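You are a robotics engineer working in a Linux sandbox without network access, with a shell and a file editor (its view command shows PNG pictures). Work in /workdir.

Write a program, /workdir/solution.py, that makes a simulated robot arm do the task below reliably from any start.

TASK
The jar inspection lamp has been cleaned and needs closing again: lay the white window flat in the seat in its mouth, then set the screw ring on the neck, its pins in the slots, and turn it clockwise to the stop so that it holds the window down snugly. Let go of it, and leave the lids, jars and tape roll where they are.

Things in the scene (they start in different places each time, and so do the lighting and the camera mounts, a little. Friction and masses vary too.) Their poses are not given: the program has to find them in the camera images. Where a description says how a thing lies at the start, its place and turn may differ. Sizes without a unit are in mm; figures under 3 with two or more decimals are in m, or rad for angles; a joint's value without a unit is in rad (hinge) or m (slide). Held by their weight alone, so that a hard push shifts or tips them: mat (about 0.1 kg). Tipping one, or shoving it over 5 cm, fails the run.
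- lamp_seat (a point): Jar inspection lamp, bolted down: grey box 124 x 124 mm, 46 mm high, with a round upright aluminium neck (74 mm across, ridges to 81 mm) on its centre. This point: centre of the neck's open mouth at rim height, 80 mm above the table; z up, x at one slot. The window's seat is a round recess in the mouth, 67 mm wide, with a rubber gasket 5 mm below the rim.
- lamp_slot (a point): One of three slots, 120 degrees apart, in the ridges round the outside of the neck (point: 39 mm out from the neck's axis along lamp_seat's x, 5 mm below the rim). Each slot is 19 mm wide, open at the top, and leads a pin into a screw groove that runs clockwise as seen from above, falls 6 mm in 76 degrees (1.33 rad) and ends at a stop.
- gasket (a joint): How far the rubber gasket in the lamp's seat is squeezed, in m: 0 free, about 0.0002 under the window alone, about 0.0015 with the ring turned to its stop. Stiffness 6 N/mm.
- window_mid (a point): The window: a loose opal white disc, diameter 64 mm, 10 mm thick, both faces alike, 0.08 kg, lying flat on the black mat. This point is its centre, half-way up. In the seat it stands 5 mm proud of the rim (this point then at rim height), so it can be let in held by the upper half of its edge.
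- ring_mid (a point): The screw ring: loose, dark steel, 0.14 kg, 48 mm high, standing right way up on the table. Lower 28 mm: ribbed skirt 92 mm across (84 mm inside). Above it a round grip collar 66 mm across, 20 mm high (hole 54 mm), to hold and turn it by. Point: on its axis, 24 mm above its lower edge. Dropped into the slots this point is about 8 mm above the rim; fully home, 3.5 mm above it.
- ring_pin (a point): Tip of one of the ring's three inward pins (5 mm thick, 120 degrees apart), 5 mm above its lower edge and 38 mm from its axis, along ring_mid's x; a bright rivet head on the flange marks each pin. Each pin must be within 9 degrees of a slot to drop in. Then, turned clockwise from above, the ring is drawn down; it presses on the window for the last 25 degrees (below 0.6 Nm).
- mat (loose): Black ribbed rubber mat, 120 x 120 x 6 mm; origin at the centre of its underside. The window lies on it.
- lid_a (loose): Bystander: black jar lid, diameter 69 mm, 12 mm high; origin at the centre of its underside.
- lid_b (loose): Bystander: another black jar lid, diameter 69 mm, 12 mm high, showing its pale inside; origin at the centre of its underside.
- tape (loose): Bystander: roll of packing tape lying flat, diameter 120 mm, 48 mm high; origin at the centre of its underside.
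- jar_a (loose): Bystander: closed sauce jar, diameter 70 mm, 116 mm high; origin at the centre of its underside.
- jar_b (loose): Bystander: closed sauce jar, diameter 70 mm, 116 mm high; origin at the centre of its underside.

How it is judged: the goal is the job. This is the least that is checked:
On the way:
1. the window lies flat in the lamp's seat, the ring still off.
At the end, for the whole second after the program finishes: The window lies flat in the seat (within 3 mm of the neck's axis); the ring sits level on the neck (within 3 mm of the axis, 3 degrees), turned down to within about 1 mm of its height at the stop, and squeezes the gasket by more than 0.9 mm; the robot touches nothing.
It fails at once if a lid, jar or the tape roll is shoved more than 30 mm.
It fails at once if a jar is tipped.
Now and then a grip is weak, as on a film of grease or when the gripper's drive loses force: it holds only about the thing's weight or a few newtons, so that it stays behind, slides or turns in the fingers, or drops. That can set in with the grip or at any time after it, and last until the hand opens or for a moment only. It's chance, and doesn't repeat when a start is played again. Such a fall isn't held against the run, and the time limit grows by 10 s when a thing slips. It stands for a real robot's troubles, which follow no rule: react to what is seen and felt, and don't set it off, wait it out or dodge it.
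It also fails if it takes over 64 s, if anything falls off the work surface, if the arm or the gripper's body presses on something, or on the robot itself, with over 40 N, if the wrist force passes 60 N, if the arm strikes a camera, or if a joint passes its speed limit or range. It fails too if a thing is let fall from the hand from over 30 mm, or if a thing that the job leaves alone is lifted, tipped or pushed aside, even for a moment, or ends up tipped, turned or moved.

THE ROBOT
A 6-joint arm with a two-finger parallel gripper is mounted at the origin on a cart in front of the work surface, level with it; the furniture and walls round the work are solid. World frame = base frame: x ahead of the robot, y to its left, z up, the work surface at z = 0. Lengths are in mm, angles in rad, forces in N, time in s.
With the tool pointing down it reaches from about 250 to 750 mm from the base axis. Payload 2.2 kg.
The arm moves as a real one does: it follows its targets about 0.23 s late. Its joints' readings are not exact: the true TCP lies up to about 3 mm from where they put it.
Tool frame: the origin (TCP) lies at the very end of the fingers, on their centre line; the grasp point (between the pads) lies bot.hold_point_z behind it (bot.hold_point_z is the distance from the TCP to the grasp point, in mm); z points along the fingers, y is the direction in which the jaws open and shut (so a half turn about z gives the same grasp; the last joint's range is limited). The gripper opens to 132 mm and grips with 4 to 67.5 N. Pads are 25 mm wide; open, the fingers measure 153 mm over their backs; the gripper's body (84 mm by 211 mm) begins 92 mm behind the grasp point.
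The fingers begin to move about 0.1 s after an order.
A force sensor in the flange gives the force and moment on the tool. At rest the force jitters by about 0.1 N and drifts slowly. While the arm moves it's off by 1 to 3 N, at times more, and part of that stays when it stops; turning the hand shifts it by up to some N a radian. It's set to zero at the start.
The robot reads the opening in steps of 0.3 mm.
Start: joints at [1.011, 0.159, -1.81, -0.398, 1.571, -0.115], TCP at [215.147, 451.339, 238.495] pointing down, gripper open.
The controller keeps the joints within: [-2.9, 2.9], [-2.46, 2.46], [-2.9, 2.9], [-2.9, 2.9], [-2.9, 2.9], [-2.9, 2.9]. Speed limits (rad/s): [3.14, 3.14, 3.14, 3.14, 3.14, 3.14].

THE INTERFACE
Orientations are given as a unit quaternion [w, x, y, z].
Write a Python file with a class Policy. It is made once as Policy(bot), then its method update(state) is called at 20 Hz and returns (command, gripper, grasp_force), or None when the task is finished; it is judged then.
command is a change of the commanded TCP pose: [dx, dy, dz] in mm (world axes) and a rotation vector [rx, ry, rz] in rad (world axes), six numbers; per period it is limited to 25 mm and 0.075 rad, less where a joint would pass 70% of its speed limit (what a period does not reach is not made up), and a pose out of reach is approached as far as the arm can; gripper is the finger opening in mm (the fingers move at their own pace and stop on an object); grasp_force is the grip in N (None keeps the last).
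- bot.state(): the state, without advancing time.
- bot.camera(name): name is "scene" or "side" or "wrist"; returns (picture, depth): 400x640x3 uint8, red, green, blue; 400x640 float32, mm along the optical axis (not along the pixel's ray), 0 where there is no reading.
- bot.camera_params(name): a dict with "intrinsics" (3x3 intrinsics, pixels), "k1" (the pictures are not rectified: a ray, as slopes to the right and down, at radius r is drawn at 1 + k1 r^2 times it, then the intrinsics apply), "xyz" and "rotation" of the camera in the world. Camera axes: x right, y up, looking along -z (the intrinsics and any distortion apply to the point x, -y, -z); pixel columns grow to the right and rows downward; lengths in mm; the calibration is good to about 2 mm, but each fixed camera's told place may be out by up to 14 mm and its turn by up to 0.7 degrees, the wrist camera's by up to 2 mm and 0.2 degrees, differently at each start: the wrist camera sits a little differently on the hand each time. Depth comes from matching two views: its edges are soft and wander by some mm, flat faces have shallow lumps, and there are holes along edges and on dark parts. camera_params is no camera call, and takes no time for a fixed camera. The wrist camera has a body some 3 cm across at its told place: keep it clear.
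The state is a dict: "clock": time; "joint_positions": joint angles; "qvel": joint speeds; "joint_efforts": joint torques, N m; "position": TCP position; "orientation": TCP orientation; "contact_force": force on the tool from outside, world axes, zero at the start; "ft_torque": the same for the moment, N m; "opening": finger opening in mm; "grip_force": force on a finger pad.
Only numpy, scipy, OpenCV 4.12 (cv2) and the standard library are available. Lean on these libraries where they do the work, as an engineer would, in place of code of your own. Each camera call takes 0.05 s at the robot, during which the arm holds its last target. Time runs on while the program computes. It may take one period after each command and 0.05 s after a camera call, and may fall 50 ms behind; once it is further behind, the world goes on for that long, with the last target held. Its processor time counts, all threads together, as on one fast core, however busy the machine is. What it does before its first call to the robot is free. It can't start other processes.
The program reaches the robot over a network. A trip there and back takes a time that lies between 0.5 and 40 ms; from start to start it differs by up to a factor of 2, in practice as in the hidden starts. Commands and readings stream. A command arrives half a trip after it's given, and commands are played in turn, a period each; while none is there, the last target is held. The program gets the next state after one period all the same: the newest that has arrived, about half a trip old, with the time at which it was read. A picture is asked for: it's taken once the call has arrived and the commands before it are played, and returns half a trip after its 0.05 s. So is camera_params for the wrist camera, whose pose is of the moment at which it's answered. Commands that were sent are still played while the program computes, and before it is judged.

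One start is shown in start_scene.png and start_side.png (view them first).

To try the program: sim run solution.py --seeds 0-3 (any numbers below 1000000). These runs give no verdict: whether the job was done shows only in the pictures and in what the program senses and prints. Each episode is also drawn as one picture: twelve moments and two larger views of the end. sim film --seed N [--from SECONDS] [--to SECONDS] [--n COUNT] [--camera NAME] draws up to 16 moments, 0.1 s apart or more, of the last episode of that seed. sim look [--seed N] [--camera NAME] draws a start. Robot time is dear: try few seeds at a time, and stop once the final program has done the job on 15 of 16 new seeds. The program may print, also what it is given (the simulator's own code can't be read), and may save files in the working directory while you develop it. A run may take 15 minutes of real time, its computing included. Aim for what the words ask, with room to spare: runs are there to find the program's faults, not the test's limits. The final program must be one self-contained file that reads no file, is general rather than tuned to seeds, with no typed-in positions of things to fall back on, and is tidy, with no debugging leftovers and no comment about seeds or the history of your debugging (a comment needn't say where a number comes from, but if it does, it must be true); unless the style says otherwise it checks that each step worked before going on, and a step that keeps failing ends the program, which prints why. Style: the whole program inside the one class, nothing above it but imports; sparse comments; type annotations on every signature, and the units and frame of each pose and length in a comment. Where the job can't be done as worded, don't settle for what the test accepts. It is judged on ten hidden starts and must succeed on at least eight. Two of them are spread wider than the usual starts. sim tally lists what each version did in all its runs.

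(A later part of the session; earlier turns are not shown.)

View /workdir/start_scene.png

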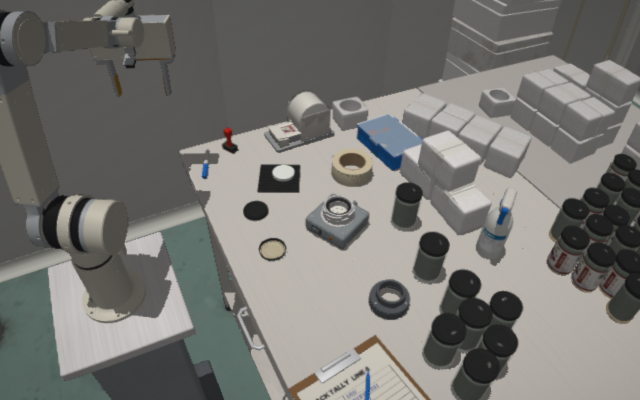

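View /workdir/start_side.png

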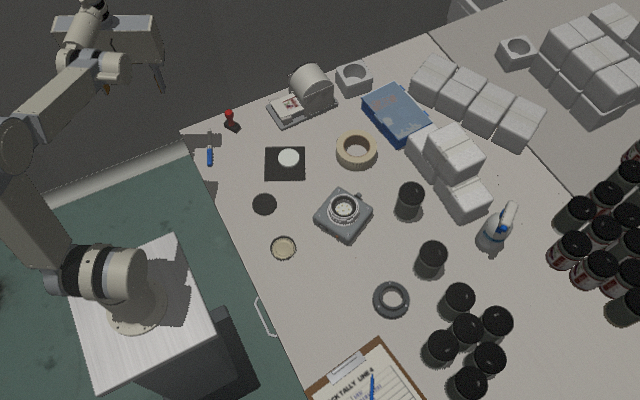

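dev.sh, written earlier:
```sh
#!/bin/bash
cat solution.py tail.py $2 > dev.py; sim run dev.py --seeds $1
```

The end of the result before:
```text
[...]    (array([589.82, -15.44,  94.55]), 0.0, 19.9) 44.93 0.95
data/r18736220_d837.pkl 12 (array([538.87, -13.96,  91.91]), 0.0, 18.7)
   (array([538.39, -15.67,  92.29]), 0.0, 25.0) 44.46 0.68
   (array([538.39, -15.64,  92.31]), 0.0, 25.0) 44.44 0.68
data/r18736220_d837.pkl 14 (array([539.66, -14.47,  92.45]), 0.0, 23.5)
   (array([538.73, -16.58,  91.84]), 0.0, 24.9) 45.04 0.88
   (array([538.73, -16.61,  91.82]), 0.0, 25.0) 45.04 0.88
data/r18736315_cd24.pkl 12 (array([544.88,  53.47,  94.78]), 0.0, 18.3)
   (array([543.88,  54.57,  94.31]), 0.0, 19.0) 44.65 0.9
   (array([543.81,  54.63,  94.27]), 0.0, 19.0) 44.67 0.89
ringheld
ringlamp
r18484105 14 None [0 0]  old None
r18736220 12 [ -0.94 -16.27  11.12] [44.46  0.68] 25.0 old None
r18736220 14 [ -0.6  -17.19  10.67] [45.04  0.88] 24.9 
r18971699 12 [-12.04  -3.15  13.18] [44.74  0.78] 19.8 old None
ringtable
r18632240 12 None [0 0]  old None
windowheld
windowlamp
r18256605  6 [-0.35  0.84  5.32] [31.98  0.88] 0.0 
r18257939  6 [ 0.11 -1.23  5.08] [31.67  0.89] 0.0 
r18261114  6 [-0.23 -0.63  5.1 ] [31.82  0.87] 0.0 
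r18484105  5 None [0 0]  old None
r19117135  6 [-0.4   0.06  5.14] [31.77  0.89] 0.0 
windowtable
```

```bash
cd /workdir; (cat f_drop.py; echo "DIST=dict(w=105,r=230)") > f4.py; ./dev.sh 17,20,21 f4.py; cat solution.py
```

```text
seed 17: ran (47.68 s, 0.88 s of it while the program computed)
  peaks (forces smoothed over 0.04 s; joint_speed as a share of its limit): {'wrist_N': 9.42, 'joint_speed': 0.43}
  printed:
    4.9 lamp [604.21 -32.89  81.14] yaw 111.0 tilt 0.0
    6.8 window [495.32 225.74  17.25] yaw 0.0 tilt 0.0 [31.65  0.97 31.76  0.97 31.75  0.97]
    10.5 DROP w 92.06635158397731
    window: slipped out of the hand
    13.4 window lamp [-8.98 27.56 10.32] tilt 0.0 turn -9.0 [31.11  0.99 31.42  0.96 31.41  0.96]
    window: not in place yet
    17.0 window hand [-0.04  0.05  4.36] yaw 3.1 tilt 0.1 [31.57  1.   31.54  1.   31.53  1.  ]
    19.3 lower xy0 [ 0.15 -0.07] z-goal 0.41 Fmax [5.52 0.99 8.74]
    21.2 window lamp [-0.01  0.16  5.16] tilt 0.0 turn -9.0 [31.77  0.97 31.78  0.98 31.77  0.98]
    23.1 ring [ 471.49 -256.18   29.36] yaw 13.0 tilt 0.0 [45.49  0.99 45.5   0.99 45.51  0.99]
    26.5 DROP r 228.82444956822022
    ring: slipped out of the hand
    29.8 ring None []
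    31.6 ring [ 514.66 -210.44   29.55] yaw 41.0 tilt 0.0 [45.58  0.99 45.58  0.98 45.59  0.98]
    ring: not in place yet
    37.2 ring hand [ 0.2  -0.06 -3.99] yaw 63.4 tilt 0.2 [45.67  0.98 45.57  0.98 45.52  1.  ]
    41.0 lower xy0 [0.15 0.05] z-goal 0.74 Fmax [1.38 0.56 6.46]
    44.4 turn exp 76.2 did 77.4 Fmax [9.82 6.7  6.46] M 1.59 True
    46.2 ring lamp [1.01 0.24 7.85] tilt 0.0 turn 77.0 [45.53  0.99 45.55  1.   45.54  0.99]
    The lamp is closed.
    data/r19280952_2cf6.pkl
seed 20: ran (42.7 s, 0.82 s of it while the program computed)
  peaks (forces smoothed over 0.04 s; joint_speed as a share of its limit): {'wrist_N': 15.24, 'joint_speed': 0.47}
  printed:
    4.9 lamp [552.85  -2.43  81.19] yaw 2.0 tilt 0.0
    6.7 window [504.9  189.49  17.78] yaw 0.0 tilt 0.0 [31.21  1.   31.34  1.   31.34  1.  ]
    10.1 DROP w 92.8293685079219
    window: slipped out of the hand
    13.1 window None []
    15.3 window [544.86 118.06  11.82] yaw 0.0 tilt 0.0 [31.42  1.   31.45  1.   31.45  1.  ]
    window: not in place yet
    20.2 window hand [-0.05  0.39  4.32] yaw 0.3 tilt 0.1 [31.78  0.98 31.73  0.99 31.71  0.99]
    22.7 lower xy0 [ 0.13 -0.06] z-goal 0.18 Fmax [3.83 0.71 6.69]
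    24.7 window lamp [-0.2   0.39  5.33] tilt 0.0 turn 2.0 [31.77  0.9  31.85  0.93 31.86  0.93]
    26.6 ring [ 545.2  -218.51   29.95] yaw 91.0 tilt 0.0 [45.53  0.97 45.52  0.97 45.51  0.97]
    28.8 DROP r 216.2849131932129
    31.1 ring hand [ 4.24 -0.1  -8.34] yaw -7.1 tilt 0.1 [45.39  1.   45.48  1.   45.44  1.  ]
    36.0 lower xy0 [ 0.1 -0.1] z-goal 0.68 Fmax [1.33 1.32 7.39]
    39.5 turn exp 76.2 did 77.4 Fmax [13.82  3.5   7.23] M 1.57 True
    41.3 ring lamp [ 1.12 -0.82  8.05] tilt 0.0 turn 77.0 [45.65  1.   45.68  1.   45.68  1.  ]
    The lamp is closed.
    data/r19280956_7e48.pkl
seed 21: ran (44.9 s, 0.89 s of it while the program computed)
  peaks (forces smoothed over 0.04 s; joint_speed as a share of its limit): {'wrist_N': 8.89, 'joint_speed': 0.4}
  printed:
    4.9 lamp [598.27  11.52  81.31] yaw 92.0 tilt 0.0
    6.6 window [549.5  185.49  17.63] yaw 0.0 tilt 0.0 [31.65  0.96 31.71  0.97 31.72  0.97]
    10.0 DROP w 89.1436594501653
    window: slipped out of the hand
    12.8 window lamp [-4.69 23.47 10.32] tilt 0.0 turn 92.0 [31.18  0.99 31.2   0.97 31.19  0.97]
    window: not in place yet
    16.7 window hand [-0.15  0.26  4.33] yaw -1.1 tilt 0.0 [31.61  1.   31.59  1.   31.58  1.  ]
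    19.0 lower xy0 [ 0.12 -0.08] z-goal 0.21 Fmax [3.52 0.52 6.63]
    20.9 window lamp [ 0.1  -0.39  5.22] tilt 0.0 turn 92.0 [31.76  0.95 31.82  0.95 31.83  0.95]
    22.9 ring [ 417.09 -186.63   29.23] yaw 69.0 tilt 0.0 [45.51  0.98 45.51  0.98 45.51  0.99]
    26.1 DROP r 226.95802751355788
    ring: slipped out of the hand
    28.4 ring None []
    30.1 ring [516.18 -83.88  29.51] yaw 80.0 tilt 0.0 [45.55  1.   45.54  1.   45.54  1.  ]
    ring: not in place yet
    34.5 ring hand [-0.15  0.03 -3.89] yaw 60.6 tilt 0.0 [45.61  0.98 45.58  1.   45.6   0.98]
    38.1 lower xy0 [ 0.16 -0.05] z-goal 0.74 Fmax [1.44 0.48 6.63]
    41.7 turn exp 76.2 did 78.1 Fmax [7.08 2.45 6.6 ] M 2.20 True
    43.5 ring lamp [ 1.11 -0.05  7.86] tilt 0.0 turn 77.0 [45.5  1.  45.5  1.  45.5  1. ]
    The lamp is closed.
    data/r19280922_c73a.pkl
seed 17 drawn, picture: /workdir/pics/film_62_17.png
seed 20 drawn, picture: /workdir/pics/film_62_20.png
seed 21 drawn, picture: /workdir/pics/film_62_21.png
3 run
from types import SimpleNamespace
from typing import Any, Callable, Generator

import cv2
import numpy as np
from scipy import ndimage
from scipy.optimize import least_squares
from scipy.spatial.transform import Rotation


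class Policy:
    """Seats the lamp's window, then screws the ring down on it, guided by the wrist camera and force.

    Lengths are in mm, angles in rad, forces in N, moments in N m. A pose is a 4x4 matrix, in the
    world frame unless noted. Hand frame: the tool frame turned half round x, so that z points up
    from the TCP. Part frame: z up from the centre of the part's face (the window's top, the ring's
    flange with x at a pin). Lamp frame: z up from the centre of the mouth, x at a slot.
    """

    class Setback(Exception):
        """A step went wrong in a way that another try may mend."""

    PERIOD = 0.05  # s
    TRIES = 5
    THIRD = 2 * np.pi / 3
    SCREW_TURN = 1.33  # rad, slot to stop
    STOP_MOMENT = 0.9  # N m
    FORCE_LIMIT = 28.0  # N
    SURVEYS = ((480, 0, 390), (420, -200, 350), (420, 200, 350))  # TCP, mm, world
    LOOK_Z = 130.0  # TCP height that clears the jars, mm, world
    NUDGES = ((0, 0), (1.2, 0), (-0.8, 1.4), (-0.8, -1.4))  # offsets tried in turn when a part catches, mm, world
    RIM_OVER_BOX = 34.0  # mm
    RING_DROPPED, RING_HOME = 12.0, 7.5  # flange height, mm, lamp frame

    # All in mm, part frame. bands: (radius, lowest, highest) of the height on circles round the
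    # axis, from the plane through the first circle, which lies band_z over the face. face: radii of
    # the flat face; wall: face over underside; height: overall; width: where gripped; grip_z: TCP when gripping.
    WINDOW = SimpleNamespace(
        name="window", bands=((24, -2.5, 2.5), (11, -2.5, 2.5), (39, -np.inf, -3.5)), band_z=0.0,
        face=(0, 27), radius=31.7, wall=10.0, height=10.0, width=64.0, grip_z=-4.4, force=30.0)
    RING = SimpleNamespace(
        name="ring", bands=((30, -5, 5), (17, -np.inf, -12), (40, -26, -12), (53, -np.inf, -30)), band_z=19.0,
        face=(37, 43), radius=45.6, wall=28.0, height=48.0, width=66.0, grip_z=4.0, force=60.0)
    LAMP = SimpleNamespace(
        name="lamp", bands=((53, -3, 3), (33, 22, 40), (14, 2, 16), (96, -np.inf, -25)), band_z=0.0,
        face=(48, 58))

    def __init__(self, bot: Any) -> None:
        cv2.setNumThreads(1)
        self.bot = bot
        params = bot.camera_params("wrist")
        self.state = bot.state()
        self.target = self.hand()  # commanded hand pose
        self.jaw, self.force = 132.0, 20.0  # commanded opening, mm, and grip, N
        self.intrinsics = params["intrinsics"]
        self.distortion = np.array([params["k1"], 0, 0, 0])
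        # Camera pose in the hand frame, with OpenCV's camera axes.
        self.mount = np.linalg.inv(self.target) @ self.flipped_pose(params["xyz"], params["rotation"])
        pixels = np.mgrid[:300, :640][::-1].reshape(2, -1).T.astype(np.float32)
        slopes = cv2.undistortPoints(pixels[:, None], self.intrinsics, self.distortion).reshape(300, 640, 2)
        self.rays = np.dstack([slopes, np.ones((300, 640))]).astype(np.float32)
        self.obstacles = np.empty((0, 3))  # points, mm, world
        self.overview: SimpleNamespace | None = None
        self.lamp = np.eye(4)
        self.rest_force = np.zeros(3)
        self.felt_stop = False
        self.misses: list[np.ndarray] = []  # where a closer look found nothing, xy, mm, world
        self.plan = self.job()

    def update(self, state: dict) -> tuple[np.ndarray, float, float] | None:
        self.state = state
        try:
            return next(self.plan, None)
        except RuntimeError as error:
            print(f"Giving up: {error}")
            return None

    # ---- The job ----

    def job(self) -> Generator:
        yield from self.find_lamp()
        yield from self.fit(self.WINDOW, self.seat_window, self.window_seated)
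        yield from self.fit(self.RING, self.screw_ring, self.ring_home)
        print("The lamp is closed.")

    def find_lamp(self) -> Generator:
        for index in range(len(self.SURVEYS)):
            self.overview = yield from self.survey(index)
            if index == 0:
                self.calibrate(self.overview)
                yield from self.wait(0.2)
                self.target = self.hand()  # after a long move the arm rests right on its target
            rough = self.search(self.overview, self.LAMP, None)
            if rough is None:
                continue
            over = self.level_pose([*rough[:2, 3], self.LOOK_Z], np.arctan2(rough[1, 3], rough[0, 3]))
            over[:2, 3] -= (over[:3, :3] @ self.mount[:3, 3])[:2]  # the camera on the neck's axis
            self.jaw = 100.0
            yield from self.move(over)
            for _ in range(2):
                yield from self.settle()
                lamp = self.measure_lamp(self.look(), rough)
                if lamp is not None:
                    self.lamp = lamp
                    return
        raise RuntimeError("the lamp's mouth and slots were not found")

    def fit(self, part: SimpleNamespace, install: Callable, done: Callable) -> Generator:
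        """Picks the part up from wherever it lies and installs it, until it is seen to be in place."""
        pose = yield from self.find(part, self.search(self.overview, part, None))
        for _ in range(self.TRIES):
            try:
                yield from self.grasp(part, pose)
                yield from install(pose)
            except self.Setback as trouble:
                print(f"{part.name}: {trouble}")
                yield from self.recover(part, pose)
            yield from self.release(part)
            pose = yield from self.find(part, self.hand() @ self.level_pose([0, 0, -part.grip_z]))
            if done(pose):
                return
            print(f"{part.name}: not in place yet")
        raise RuntimeError(f"the {part.name} is not in place after {self.TRIES} tries")

    def find(self, part: SimpleNamespace, guess: np.ndarray | None) -> Generator:
        """Returns the part's pose from close by, trying the guessed pose first, then surveys."""
        for index in range(len(self.SURVEYS) + 1):
            if index:
                self.overview = yield from self.survey(index - 1)
                guess = self.search(self.overview, part, None)
            for _ in range(3):
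                if guess is None:
                    break
                if self.offset_from_lamp(guess)[0] < 15:
                    over = self.level_pose([*guess[:2, 3], self.LOOK_Z + 10], self.yaw(self.target))
                else:
                    over = self.level_pose([*guess[:2, 3], self.LOOK_Z], self.grasp_yaw(part, guess, True)[0])
                over[2, 3] = max(over[2, 3], self.tallest(over) + 10)
                yield from self.travel(over)
                self.jaw = part.width + 22
                yield from self.settle()
                view, later = self.look(), self.look()
                self.note_obstacles(later, 90.0)
                pose = self.measure(later, part, guess)
                if pose is None:
                    self.misses.append(guess[:2, 3])
                    guess = self.search(later, part, None)
                elif self.lies_still(part, pose, view, later):
                    self.misses.clear()
                    return pose
                else:
                    guess = pose
        raise RuntimeError(f"the {part.name} was not found lying right way up within reach")

    def survey(self, index: int) -> Generator:
        yield from self.rise(self.LOOK_Z)
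        self.jaw = 132.0
        yield from self.move(self.level_pose(self.SURVEYS[index]))
        yield from self.settle()
        view = self.look()
        self.note_obstacles(view, np.inf)
        return view

    def grasp(self, part: SimpleNamespace, pose: np.ndarray) -> Generator:
        yaw, room = self.grasp_yaw(part, pose)
        if room < 0:
            raise RuntimeError(f"there is no room for the hand round the {part.name}")
        grip = self.grasp_pose(part, pose, yaw)
        above = grip @ self.level_pose([0, 0, 25])
        self.jaw = part.width + 16
        yield from self.move(self.shifted(above, max(0.0, self.target[2, 3] - 5 - above[2, 3])))
        if grip[2, 2] < 0.999:
            yield from self.move(above)
        yield from self.move(grip, speed=250)
        yield from self.settle()
        self.jaw, self.force = part.width - 14, part.force
        yield from self.wait(0.5)
        if abs(self.state["opening"] - part.width) > 3.5:
            raise self.Setback(f"gripped {self.state['opening']:.0f} mm")

    def bring_to_lamp(self, part: SimpleNamespace, pose: np.ndarray, hover: float) -> Generator:
        """Holds the part's face `hover` mm over the rim; returns the part's pose in the hand frame."""
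        held = np.linalg.inv(self.hand()) @ pose
        held[1, 3] = 0.0
        if self.offset_from_lamp(pose)[0] < 15:  # it may be caught on the neck
            yield from self.move(self.shifted(self.target, 8), speed=15, part=part)
        yield from self.travel(self.hand_at_lamp(part, held, hover), part)
        for _ in range(2):
            yield from self.settle()
            self.check_held(part)
            view = self.look()
            seen = self.measure(view, part, view.hand @ held)
            if seen is not None:
                return np.linalg.inv(view.hand) @ seen
        raise self.Setback("cannot see how it lies in the hand")

    def hand_at_lamp(self, part: SimpleNamespace, held: np.ndarray, height: float) -> np.ndarray:
        """Hand pose that puts the face of a part, held at `held` (hand frame), `height` mm over the rim."""
        bearing = np.arctan2(self.lamp[1, 3], self.lamp[0, 3])
        twist = bearing - self.yaw(self.lamp) + self.yaw(held)
        if part is self.RING:
            twist = self.THIRD * np.round((twist + self.SCREW_TURN / 2) / self.THIRD)
        return self.lamp @ self.level_pose([0, 0, height], twist) @ np.linalg.inv(held)

    def insert(self, part: SimpleNamespace, pose: np.ndarray, hover: float, entry: float, seated: float) -> Generator:
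        """Lowers the part into place by touch and returns its pose in the hand frame.
        The heights are those of its face, mm, lamp frame."""
        for x, y in self.NUDGES:
            held = yield from self.bring_to_lamp(part, pose, hover)
            goal = self.level_pose([x, y, 0]) @ self.hand_at_lamp(part, held, seated)
            if np.abs(goal[:3, :3] - self.target[:3, :3]).max() > 0.1:
< truncated lines 285-495 >
...       if self.felt()[2] > 4 or left < 0.5:
                break
            above = max(-0.7, above - (10 if left > 4.5 else 6) * self.PERIOD)
            yield self.command(self.shifted(goal, above))
        yield self.command(self.shifted(goal, self.hand()[2, 3] - goal[2, 3]))
        yield from self.wait(0.2)

    # ---- Vision ----

    def look(self) -> SimpleNamespace:
        """Takes a wrist picture: log brightness, points (mm, world) and which of them are scenery."""
        picture, depth = self.bot.camera("wrist")
        self.state = self.bot.state()
        picture, depth, hand, opening = picture[:300], depth[:300], self.hand(), self.state["opening"]
        read = depth > 0
        nearest = ndimage.distance_transform_edt(~read, return_distances=False, return_indices=True)
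        depth = depth[tuple(nearest)]
        in_hand = self.transform(self.mount, self.rays * depth[..., None])
        x, y, z = np.abs(in_hand[..., 0]), np.abs(in_hand[..., 1]) - opening / 2, in_hand[..., 2]
        robot = ((x < 16) & (y > -2) & (y < 14) & (z > 1)) | ((x < 60) & (y < 120) & (z > 50))
        free = ~ndimage.binary_dilation(robot, iterations=3)
        smooth = cv2.morphologyEx(depth, cv2.MORPH_GRADIENT, np.ones((3, 3))) < 0.05 * depth
        return SimpleNamespace(
            light=np.log(picture.mean(axis=2, dtype=np.float32) + 15), points=self.transform(hand, in_hand),
            read=read, free=free, solid=free & smooth, hand=hand, camera=hand @ self.mount, opening=opening)

    def calibrate(self, view: SimpleNamespace) -> None:
        """Corrects the camera's place on the hand from where it sees the fingers."""
        front_x, pad_top_z = 12.0, 61.5  # mm, hand frame
        x, y, z = self.transform(np.linalg.inv(view.hand), view.points[view.read]).T
        outward = np.abs(y) - view.opening / 2
        front = (z > 20) & (z < 95) & (outward > 3.5) & (outward < 8) & (np.abs(x - front_x) < 6)
        pads = (np.abs(outward) < 5) & (x > -6) & (x < 7)
        faces = [pads & (z > 15) & (z < 55) & (side * y > 0) for side in (-1, 1)]
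        if min(mask.sum() for mask in (front, *faces)) < 30:
            raise RuntimeError("the wrist camera does not see the fingers")
        right, left = (np.median(y[face]) for face in faces)
        ledge = pads & (np.abs(z - pad_top_z) < 6) & (np.abs(np.maximum(y - left, right - y) - 1.4) < 0.5)
        self.mount[0, 3] -= np.median(x[front]) - front_x
        self.mount[1, 3] -= (left + right) / 2
        if ledge.sum() > 20:
            self.mount[2, 3] -= np.median(z[ledge]) - pad_top_z

    def sample(self, view: SimpleNamespace, image: np.ndarray, points: np.ndarray) -> np.ndarray:
        """Reads the image where a grid of points (mm, world) is seen; 0 outside the picture."""
        in_camera = self.transform(np.linalg.inv(view.camera), points)
        slopes = in_camera[..., :2] / in_camera[..., 2:]
        slopes *= 1 + self.distortion[0] * (slopes ** 2).sum(axis=-1, keepdims=True)
        pixels = slopes * np.diag(self.intrinsics)[:2] + self.intrinsics[:2, 2]
        return cv2.remap(image.astype(np.float32), pixels.astype(np.float32), None, cv2.INTER_LINEAR)

    def search(self, view: SimpleNamespace, part: SimpleNamespace, near: np.ndarray | None) -> np.ndarray | None:
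        """Rough pose of the best match to the part's height bands, round the pose `near` or anywhere in reach."""
        cell, corner, shape = 2.0, np.array([100.0, -750.0]), (400, 750)  # height map: mm, mm in world, cells
        points = view.points[view.solid]
        index = np.round((points[:, :2] - corner) / cell).astype(int)
        inside = ((index >= 0) & (index < shape)).all(axis=1) & (points[:, 2] > -15)
        heights = np.full(shape, -99, np.float32)
        np.maximum.at(heights, tuple(index[inside].T), points[inside, 2])
        heights = cv2.morphologyEx(heights, cv2.MORPH_CLOSE, np.ones((3, 3)))
        if near is None:
            raised = cv2.dilate(heights, np.ones((35, 35))) > 8
            cells = 2 * np.argwhere(raised[::2, ::2])
        else:
            cells = np.round((near[:2, 3] - corner) / cell).astype(int) + np.argwhere(np.ones((21, 21))) - 10
        cells = cells[np.abs(np.linalg.norm(corner + cell * cells, axis=1) - 510) < 270]
        angles = np.linspace(0, 2 * np.pi, 24, endpoint=False)
        circle = np.c_[np.cos(angles), np.sin(angles)]
        score, planes = np.ones(len(cells)), None
        for radius, low, high in part.bands:
            index = cells[:, None] + np.round(circle * radius / cell).astype(int)
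            z = heights.ravel().take(index[..., 0] * shape[1] + index[..., 1], mode="clip")
            seen = z > -50
            basis = np.c_[circle * radius, np.ones(len(circle))]
            if planes is None:
                normal_matrix = (seen @ np.einsum("ai,aj->aij", basis, basis).reshape(-1, 9)).reshape(-1, 3, 3)
                planes = np.linalg.solve(normal_matrix + 1e-3 * np.eye(3), ((seen * z) @ basis)[..., None])[..., 0]
                score *= (np.hypot(planes[:, 0], planes[:, 1]) < 0.8) & (planes[:, 2] > 5)
            z = z - planes @ basis.T
            fitting = (seen & (z > low) & (z < high)).sum(axis=1)
            if low == -np.inf:  # what is hidden may well lie low
                score *= (fitting + 0.8 * (~seen).sum(axis=1)) / len(circle)
            else:
                score *= fitting / np.maximum(seen.sum(axis=1), 14)
            cells, planes, score = (values[score > 0.15] for values in (cells, planes, score))
        centres = np.c_[corner + cell * cells, planes[:, 2]]
        if part is self.RING:  # the bare neck resembles it
            score *= np.linalg.norm(centres - self.lamp[:3, 3], axis=1) > 15
        if not score.any():
            return None
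        rank = score ** 2 * np.exp(-np.linalg.norm(centres[:, :2] - view.hand[:2, 3], axis=1) / 600)
        if part is self.WINDOW:  # so does the black lid, but for its colour
            spokes = np.c_[circle, np.zeros(len(circle))]
            inner, outer = (self.sample(view, view.light, centres[:, None] + r * spokes).mean(axis=1) for r in (22, 46))
            rank *= np.exp(np.minimum(2 * (inner - outer), (inner - outer) / 2))
        for place in self.misses:
            rank[np.linalg.norm(centres[:, :2] - place, axis=1) < 25] *= 0.2
        score *= np.linalg.norm(centres - centres[np.argmax(rank)], axis=1) < 25
        peak = (score > 0.85 * score.max()) & (np.linalg.norm(centres - centres[np.argmax(score)], axis=1) < 10)
        pose = self.tilted_pose(centres[peak].mean(axis=0), np.r_[-planes[peak, :2].mean(axis=0), 1])
        return pose @ self.level_pose([0, 0, -part.band_z])

    def fit_face(self, view: SimpleNamespace, part: SimpleNamespace, pose: np.ndarray) -> np.ndarray | None:
        """Lays the pose's xy plane into the part's flat face."""
        local = self.transform(np.linalg.inv(pose), view.points[view.read & view.solid])
        radius = np.hypot(local[:, 0], local[:, 1])
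        local = local[(radius > part.face[0]) & (radius < part.face[1]) & (np.abs(local[:, 2]) < 6)]
        if len(local) < 80:
            return None
        slope_x, slope_y, height = self.robust_fit(np.c_[local[:, :2], np.ones(len(local))], local[:, 2], 0.4)[0]
        return self.tilted_pose(self.transform(pose, np.array([0, 0, height])), pose[:3, :3] @ [-slope_x, -slope_y, 1])

    def fit_edge(self, view: SimpleNamespace, part: SimpleNamespace, pose: np.ndarray) -> tuple[np.ndarray, float, float]:
        """Centres the pose on the step down round the part's face.
        Returns the pose, the radius (mm) and the share of the edge that fits."""
        angles = np.linspace(0, 2 * np.pi, 120, endpoint=False)
        radii = part.radius + np.arange(-8, 28, 0.125)
        basis = np.c_[np.cos(angles), np.sin(angles), np.ones(len(angles))]
        camera = self.transform(np.linalg.inv(pose), view.camera[:3, 3])
        wall_width = part.wall * np.maximum(0, basis[:, :2] @ camera[:2] - part.radius) / (camera[2] + part.wall)
        grid = self.polar_grid(pose, angles, radii)
        drop = (pose[:3, 3] - self.sample(view, view.points, grid)) @ pose[:3, 2]
        onset = radii[np.argmax(drop > 2.5, axis=1)]
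        half = np.where(radii < (onset + wall_width + 2.5)[:, None], drop, 0).max(axis=1) / 2
        crossing = np.argmax(drop > np.maximum(half, 2.5)[:, None], axis=1)
        edges = radii[crossing] - wall_width * np.minimum(1, half / part.wall)
        clear = self.sample(view, view.free, grid)[np.arange(len(angles)), crossing] > 0.9
        hidden = np.where(np.abs(radii - onset[:, None] + 1.5) < 1.5, drop, 0).min(axis=1) < -4
        clear &= (crossing > 0) & ~hidden
        if clear.sum() < 40:
            return pose, 0.0, 0.0
        (x, y, grown), misses = self.robust_fit(basis[clear], edges[clear] - part.radius, 0.5)
        return pose @ self.level_pose([x, y, 0]), part.radius + grown, np.mean(np.abs(misses) < 1.3)

    def measure(self, view: SimpleNamespace, part: SimpleNamespace, guess: np.ndarray) -> np.ndarray | None:
        """Exact pose of the window or the ring, if it is seen near the guessed pose."""
        pose = self.search(view, part, guess)
        for _ in range(3):
            if pose is None or (pose := self.fit_face(view, part, pose)) is None:
                return None
            pose, radius, share = self.fit_edge(view, part, pose)
        if share < 0.55 or abs(radius - part.radius) > 1.5:
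            return None
        if pose[2, 2] > np.cos(0.02):
            pose = self.level_pose(pose[:3, 3])
        return self.align_with_rivets(view, pose) if part is self.RING else pose

    def align_with_rivets(self, view: SimpleNamespace, pose: np.ndarray) -> np.ndarray | None:
        angles = np.radians(np.arange(360))
        grid = self.polar_grid(self.shifted(pose, 0.7), angles, np.arange(38.5, 41.6, 0.5))
        light = self.sample(view, view.light, grid).mean(axis=1)
        level = np.abs((self.sample(view, view.points, grid) - pose[:3, 3]) @ pose[:3, 2]).mean(axis=1) < 6
        clear = ndimage.minimum_filter1d(level & (self.sample(view, view.free, grid).min(axis=1) > 0.9), 9, mode="wrap")
        light = ndimage.uniform_filter1d(light, 3, mode="wrap")
        spots = np.maximum(0, light - np.maximum(np.roll(light, 6), np.roll(light, -6))) * clear
        votes = ndimage.gaussian_filter1d(spots.reshape(3, 120).sum(axis=0), 1.5, mode="wrap")
        if votes.max() < 0.12:
            return None
        return pose @ self.level_pose([0, 0, 0], angles[np.argmax(votes)])

    def measure_lamp(self, view: SimpleNamespace, guess: np.ndarray) -> np.ndarray | None:
        """Lamp pose: height from the box's top, axis from the neck's outlines, turn from the slots."""
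        box = self.search(view, self.LAMP, guess)
        if box is None or (box := self.fit_face(view, self.LAMP, box)) is None:
            return None
        gasket = self.level_pose(box[:3, 3] + [0, 0, self.RIM_OVER_BOX - 5])
        angles = np.radians(np.arange(360))
        basis = np.c_[np.cos(angles), np.sin(angles), np.ones(360)]
        for _ in range(2):
            circles = []
            for radii, drop, scale in ((np.arange(31, 16, -0.125), 10, 0.5), (np.arange(31, 47, 0.125), 14, 1.5)):
                heights = self.sample(view, view.points[..., 2], self.polar_grid(gasket, angles, radii))
                edges = radii[np.argmax(heights < gasket[2, 3] - drop, axis=1)]
                circles.append(self.robust_fit(basis, edges - np.median(edges), scale)[0][:2])
            gasket[:2, 3] += np.mean(circles, axis=0)
        grid = self.polar_grid(gasket, angles, np.arange(38, 40.6, 0.5))
        ridge = np.clip(self.sample(view, view.points[..., 2], grid) - gasket[2, 3], -15, 5).mean(axis=1)
        ridge = ridge.reshape(3, 120).mean(axis=0)
        notch = np.r_[np.full(10, 1 / 20), np.full(29, -1 / 29), np.full(10, 1 / 20)]  # by degrees
        depth = ndimage.gaussian_filter1d(ndimage.correlate1d(ridge, notch, mode="wrap"), 1.5, mode="wrap")
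        if np.linalg.norm(circles[0] - circles[1]) > 1 or depth.max() < 2:
            return None
        return gasket @ self.level_pose([0, 0, 5], angles[np.argmax(depth)])

    # ---- Geometry ----

    def hand(self) -> np.ndarray:
        return self.flipped_pose(self.state["position"], self.state["orientation"])

    def joint_yaw(self, pose: np.ndarray) -> float:
        """The hand's yaw, unwrapped round the arm's bearing as the last joint's range needs."""
        bearing = np.arctan2(pose[1, 3], pose[0, 3])
        return bearing + (self.yaw(pose) - bearing + np.pi) % (2 * np.pi) - np.pi

    def polar_grid(self, pose: np.ndarray, angles: np.ndarray, radii: np.ndarray) -> np.ndarray:
        """Points (mm, world) in the pose's xy plane, a row for each angle."""
        spokes = np.c_[np.cos(angles), np.sin(angles), np.zeros(len(angles))]
        return self.transform(pose, spokes[:, None] * radii[:, None])

    def shifted(self, pose: np.ndarray, up: float) -> np.ndarray:
        return self.level_pose([0, 0, up]) @ pose

    @staticmethod
    def level_pose(position: Any, yaw: float = 0.0) -> np.ndarray:
        pose = np.eye(4)
        pose[:2, :2] = [[np.cos(yaw), -np.sin(yaw)], [np.sin(yaw), np.cos(yaw)]]
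        pose[:3, 3] = position
        return pose

    @classmethod
    def tilted_pose(cls, position: np.ndarray, normal: np.ndarray) -> np.ndarray:
        pose = cls.level_pose(position)
        pose[:3, :3] = Rotation.align_vectors([normal], [[0, 0, 1]])[0].as_matrix()
        return pose

    @classmethod
    def flipped_pose(cls, position: np.ndarray, quaternion: np.ndarray) -> np.ndarray:
        pose = cls.level_pose(position)
        pose[:3, :3] = Rotation.from_quat(quaternion, scalar_first=True).as_matrix() * [1, -1, -1]
        return pose

    @staticmethod
    def transform(pose: np.ndarray, points: np.ndarray) -> np.ndarray:
        pose = pose.astype(points.dtype if points.dtype == np.float32 else float)
        return (points.reshape(-1, 3) @ pose[:3, :3].T + pose[:3, 3]).reshape(points.shape)

    @staticmethod
    def yaw(pose: np.ndarray) -> float:
        return np.arctan2(pose[1, 0] - pose[0, 1], pose[0, 0] + pose[1, 1])

    @staticmethod
    def excess(values: np.ndarray, dead_band: np.ndarray | float) -> np.ndarray:
        return values - np.clip(values, -dead_band, dead_band)

    @staticmethod
    def robust_fit(basis: np.ndarray, values: np.ndarray, scale: float) -> tuple[np.ndarray, np.ndarray]:
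        """Linear fit that ignores misses well over `scale` mm; returns the coefficients and the misses."""
        def misses(coefficients: np.ndarray) -> np.ndarray:
            return basis @ coefficients - values

        best = np.zeros(basis.shape[1])
        for loss in ("soft_l1", "cauchy"):
            best = least_squares(misses, best, loss=loss, f_scale=scale, x_scale="jac", ftol=1e-4).x
        return best, misses(best)
```

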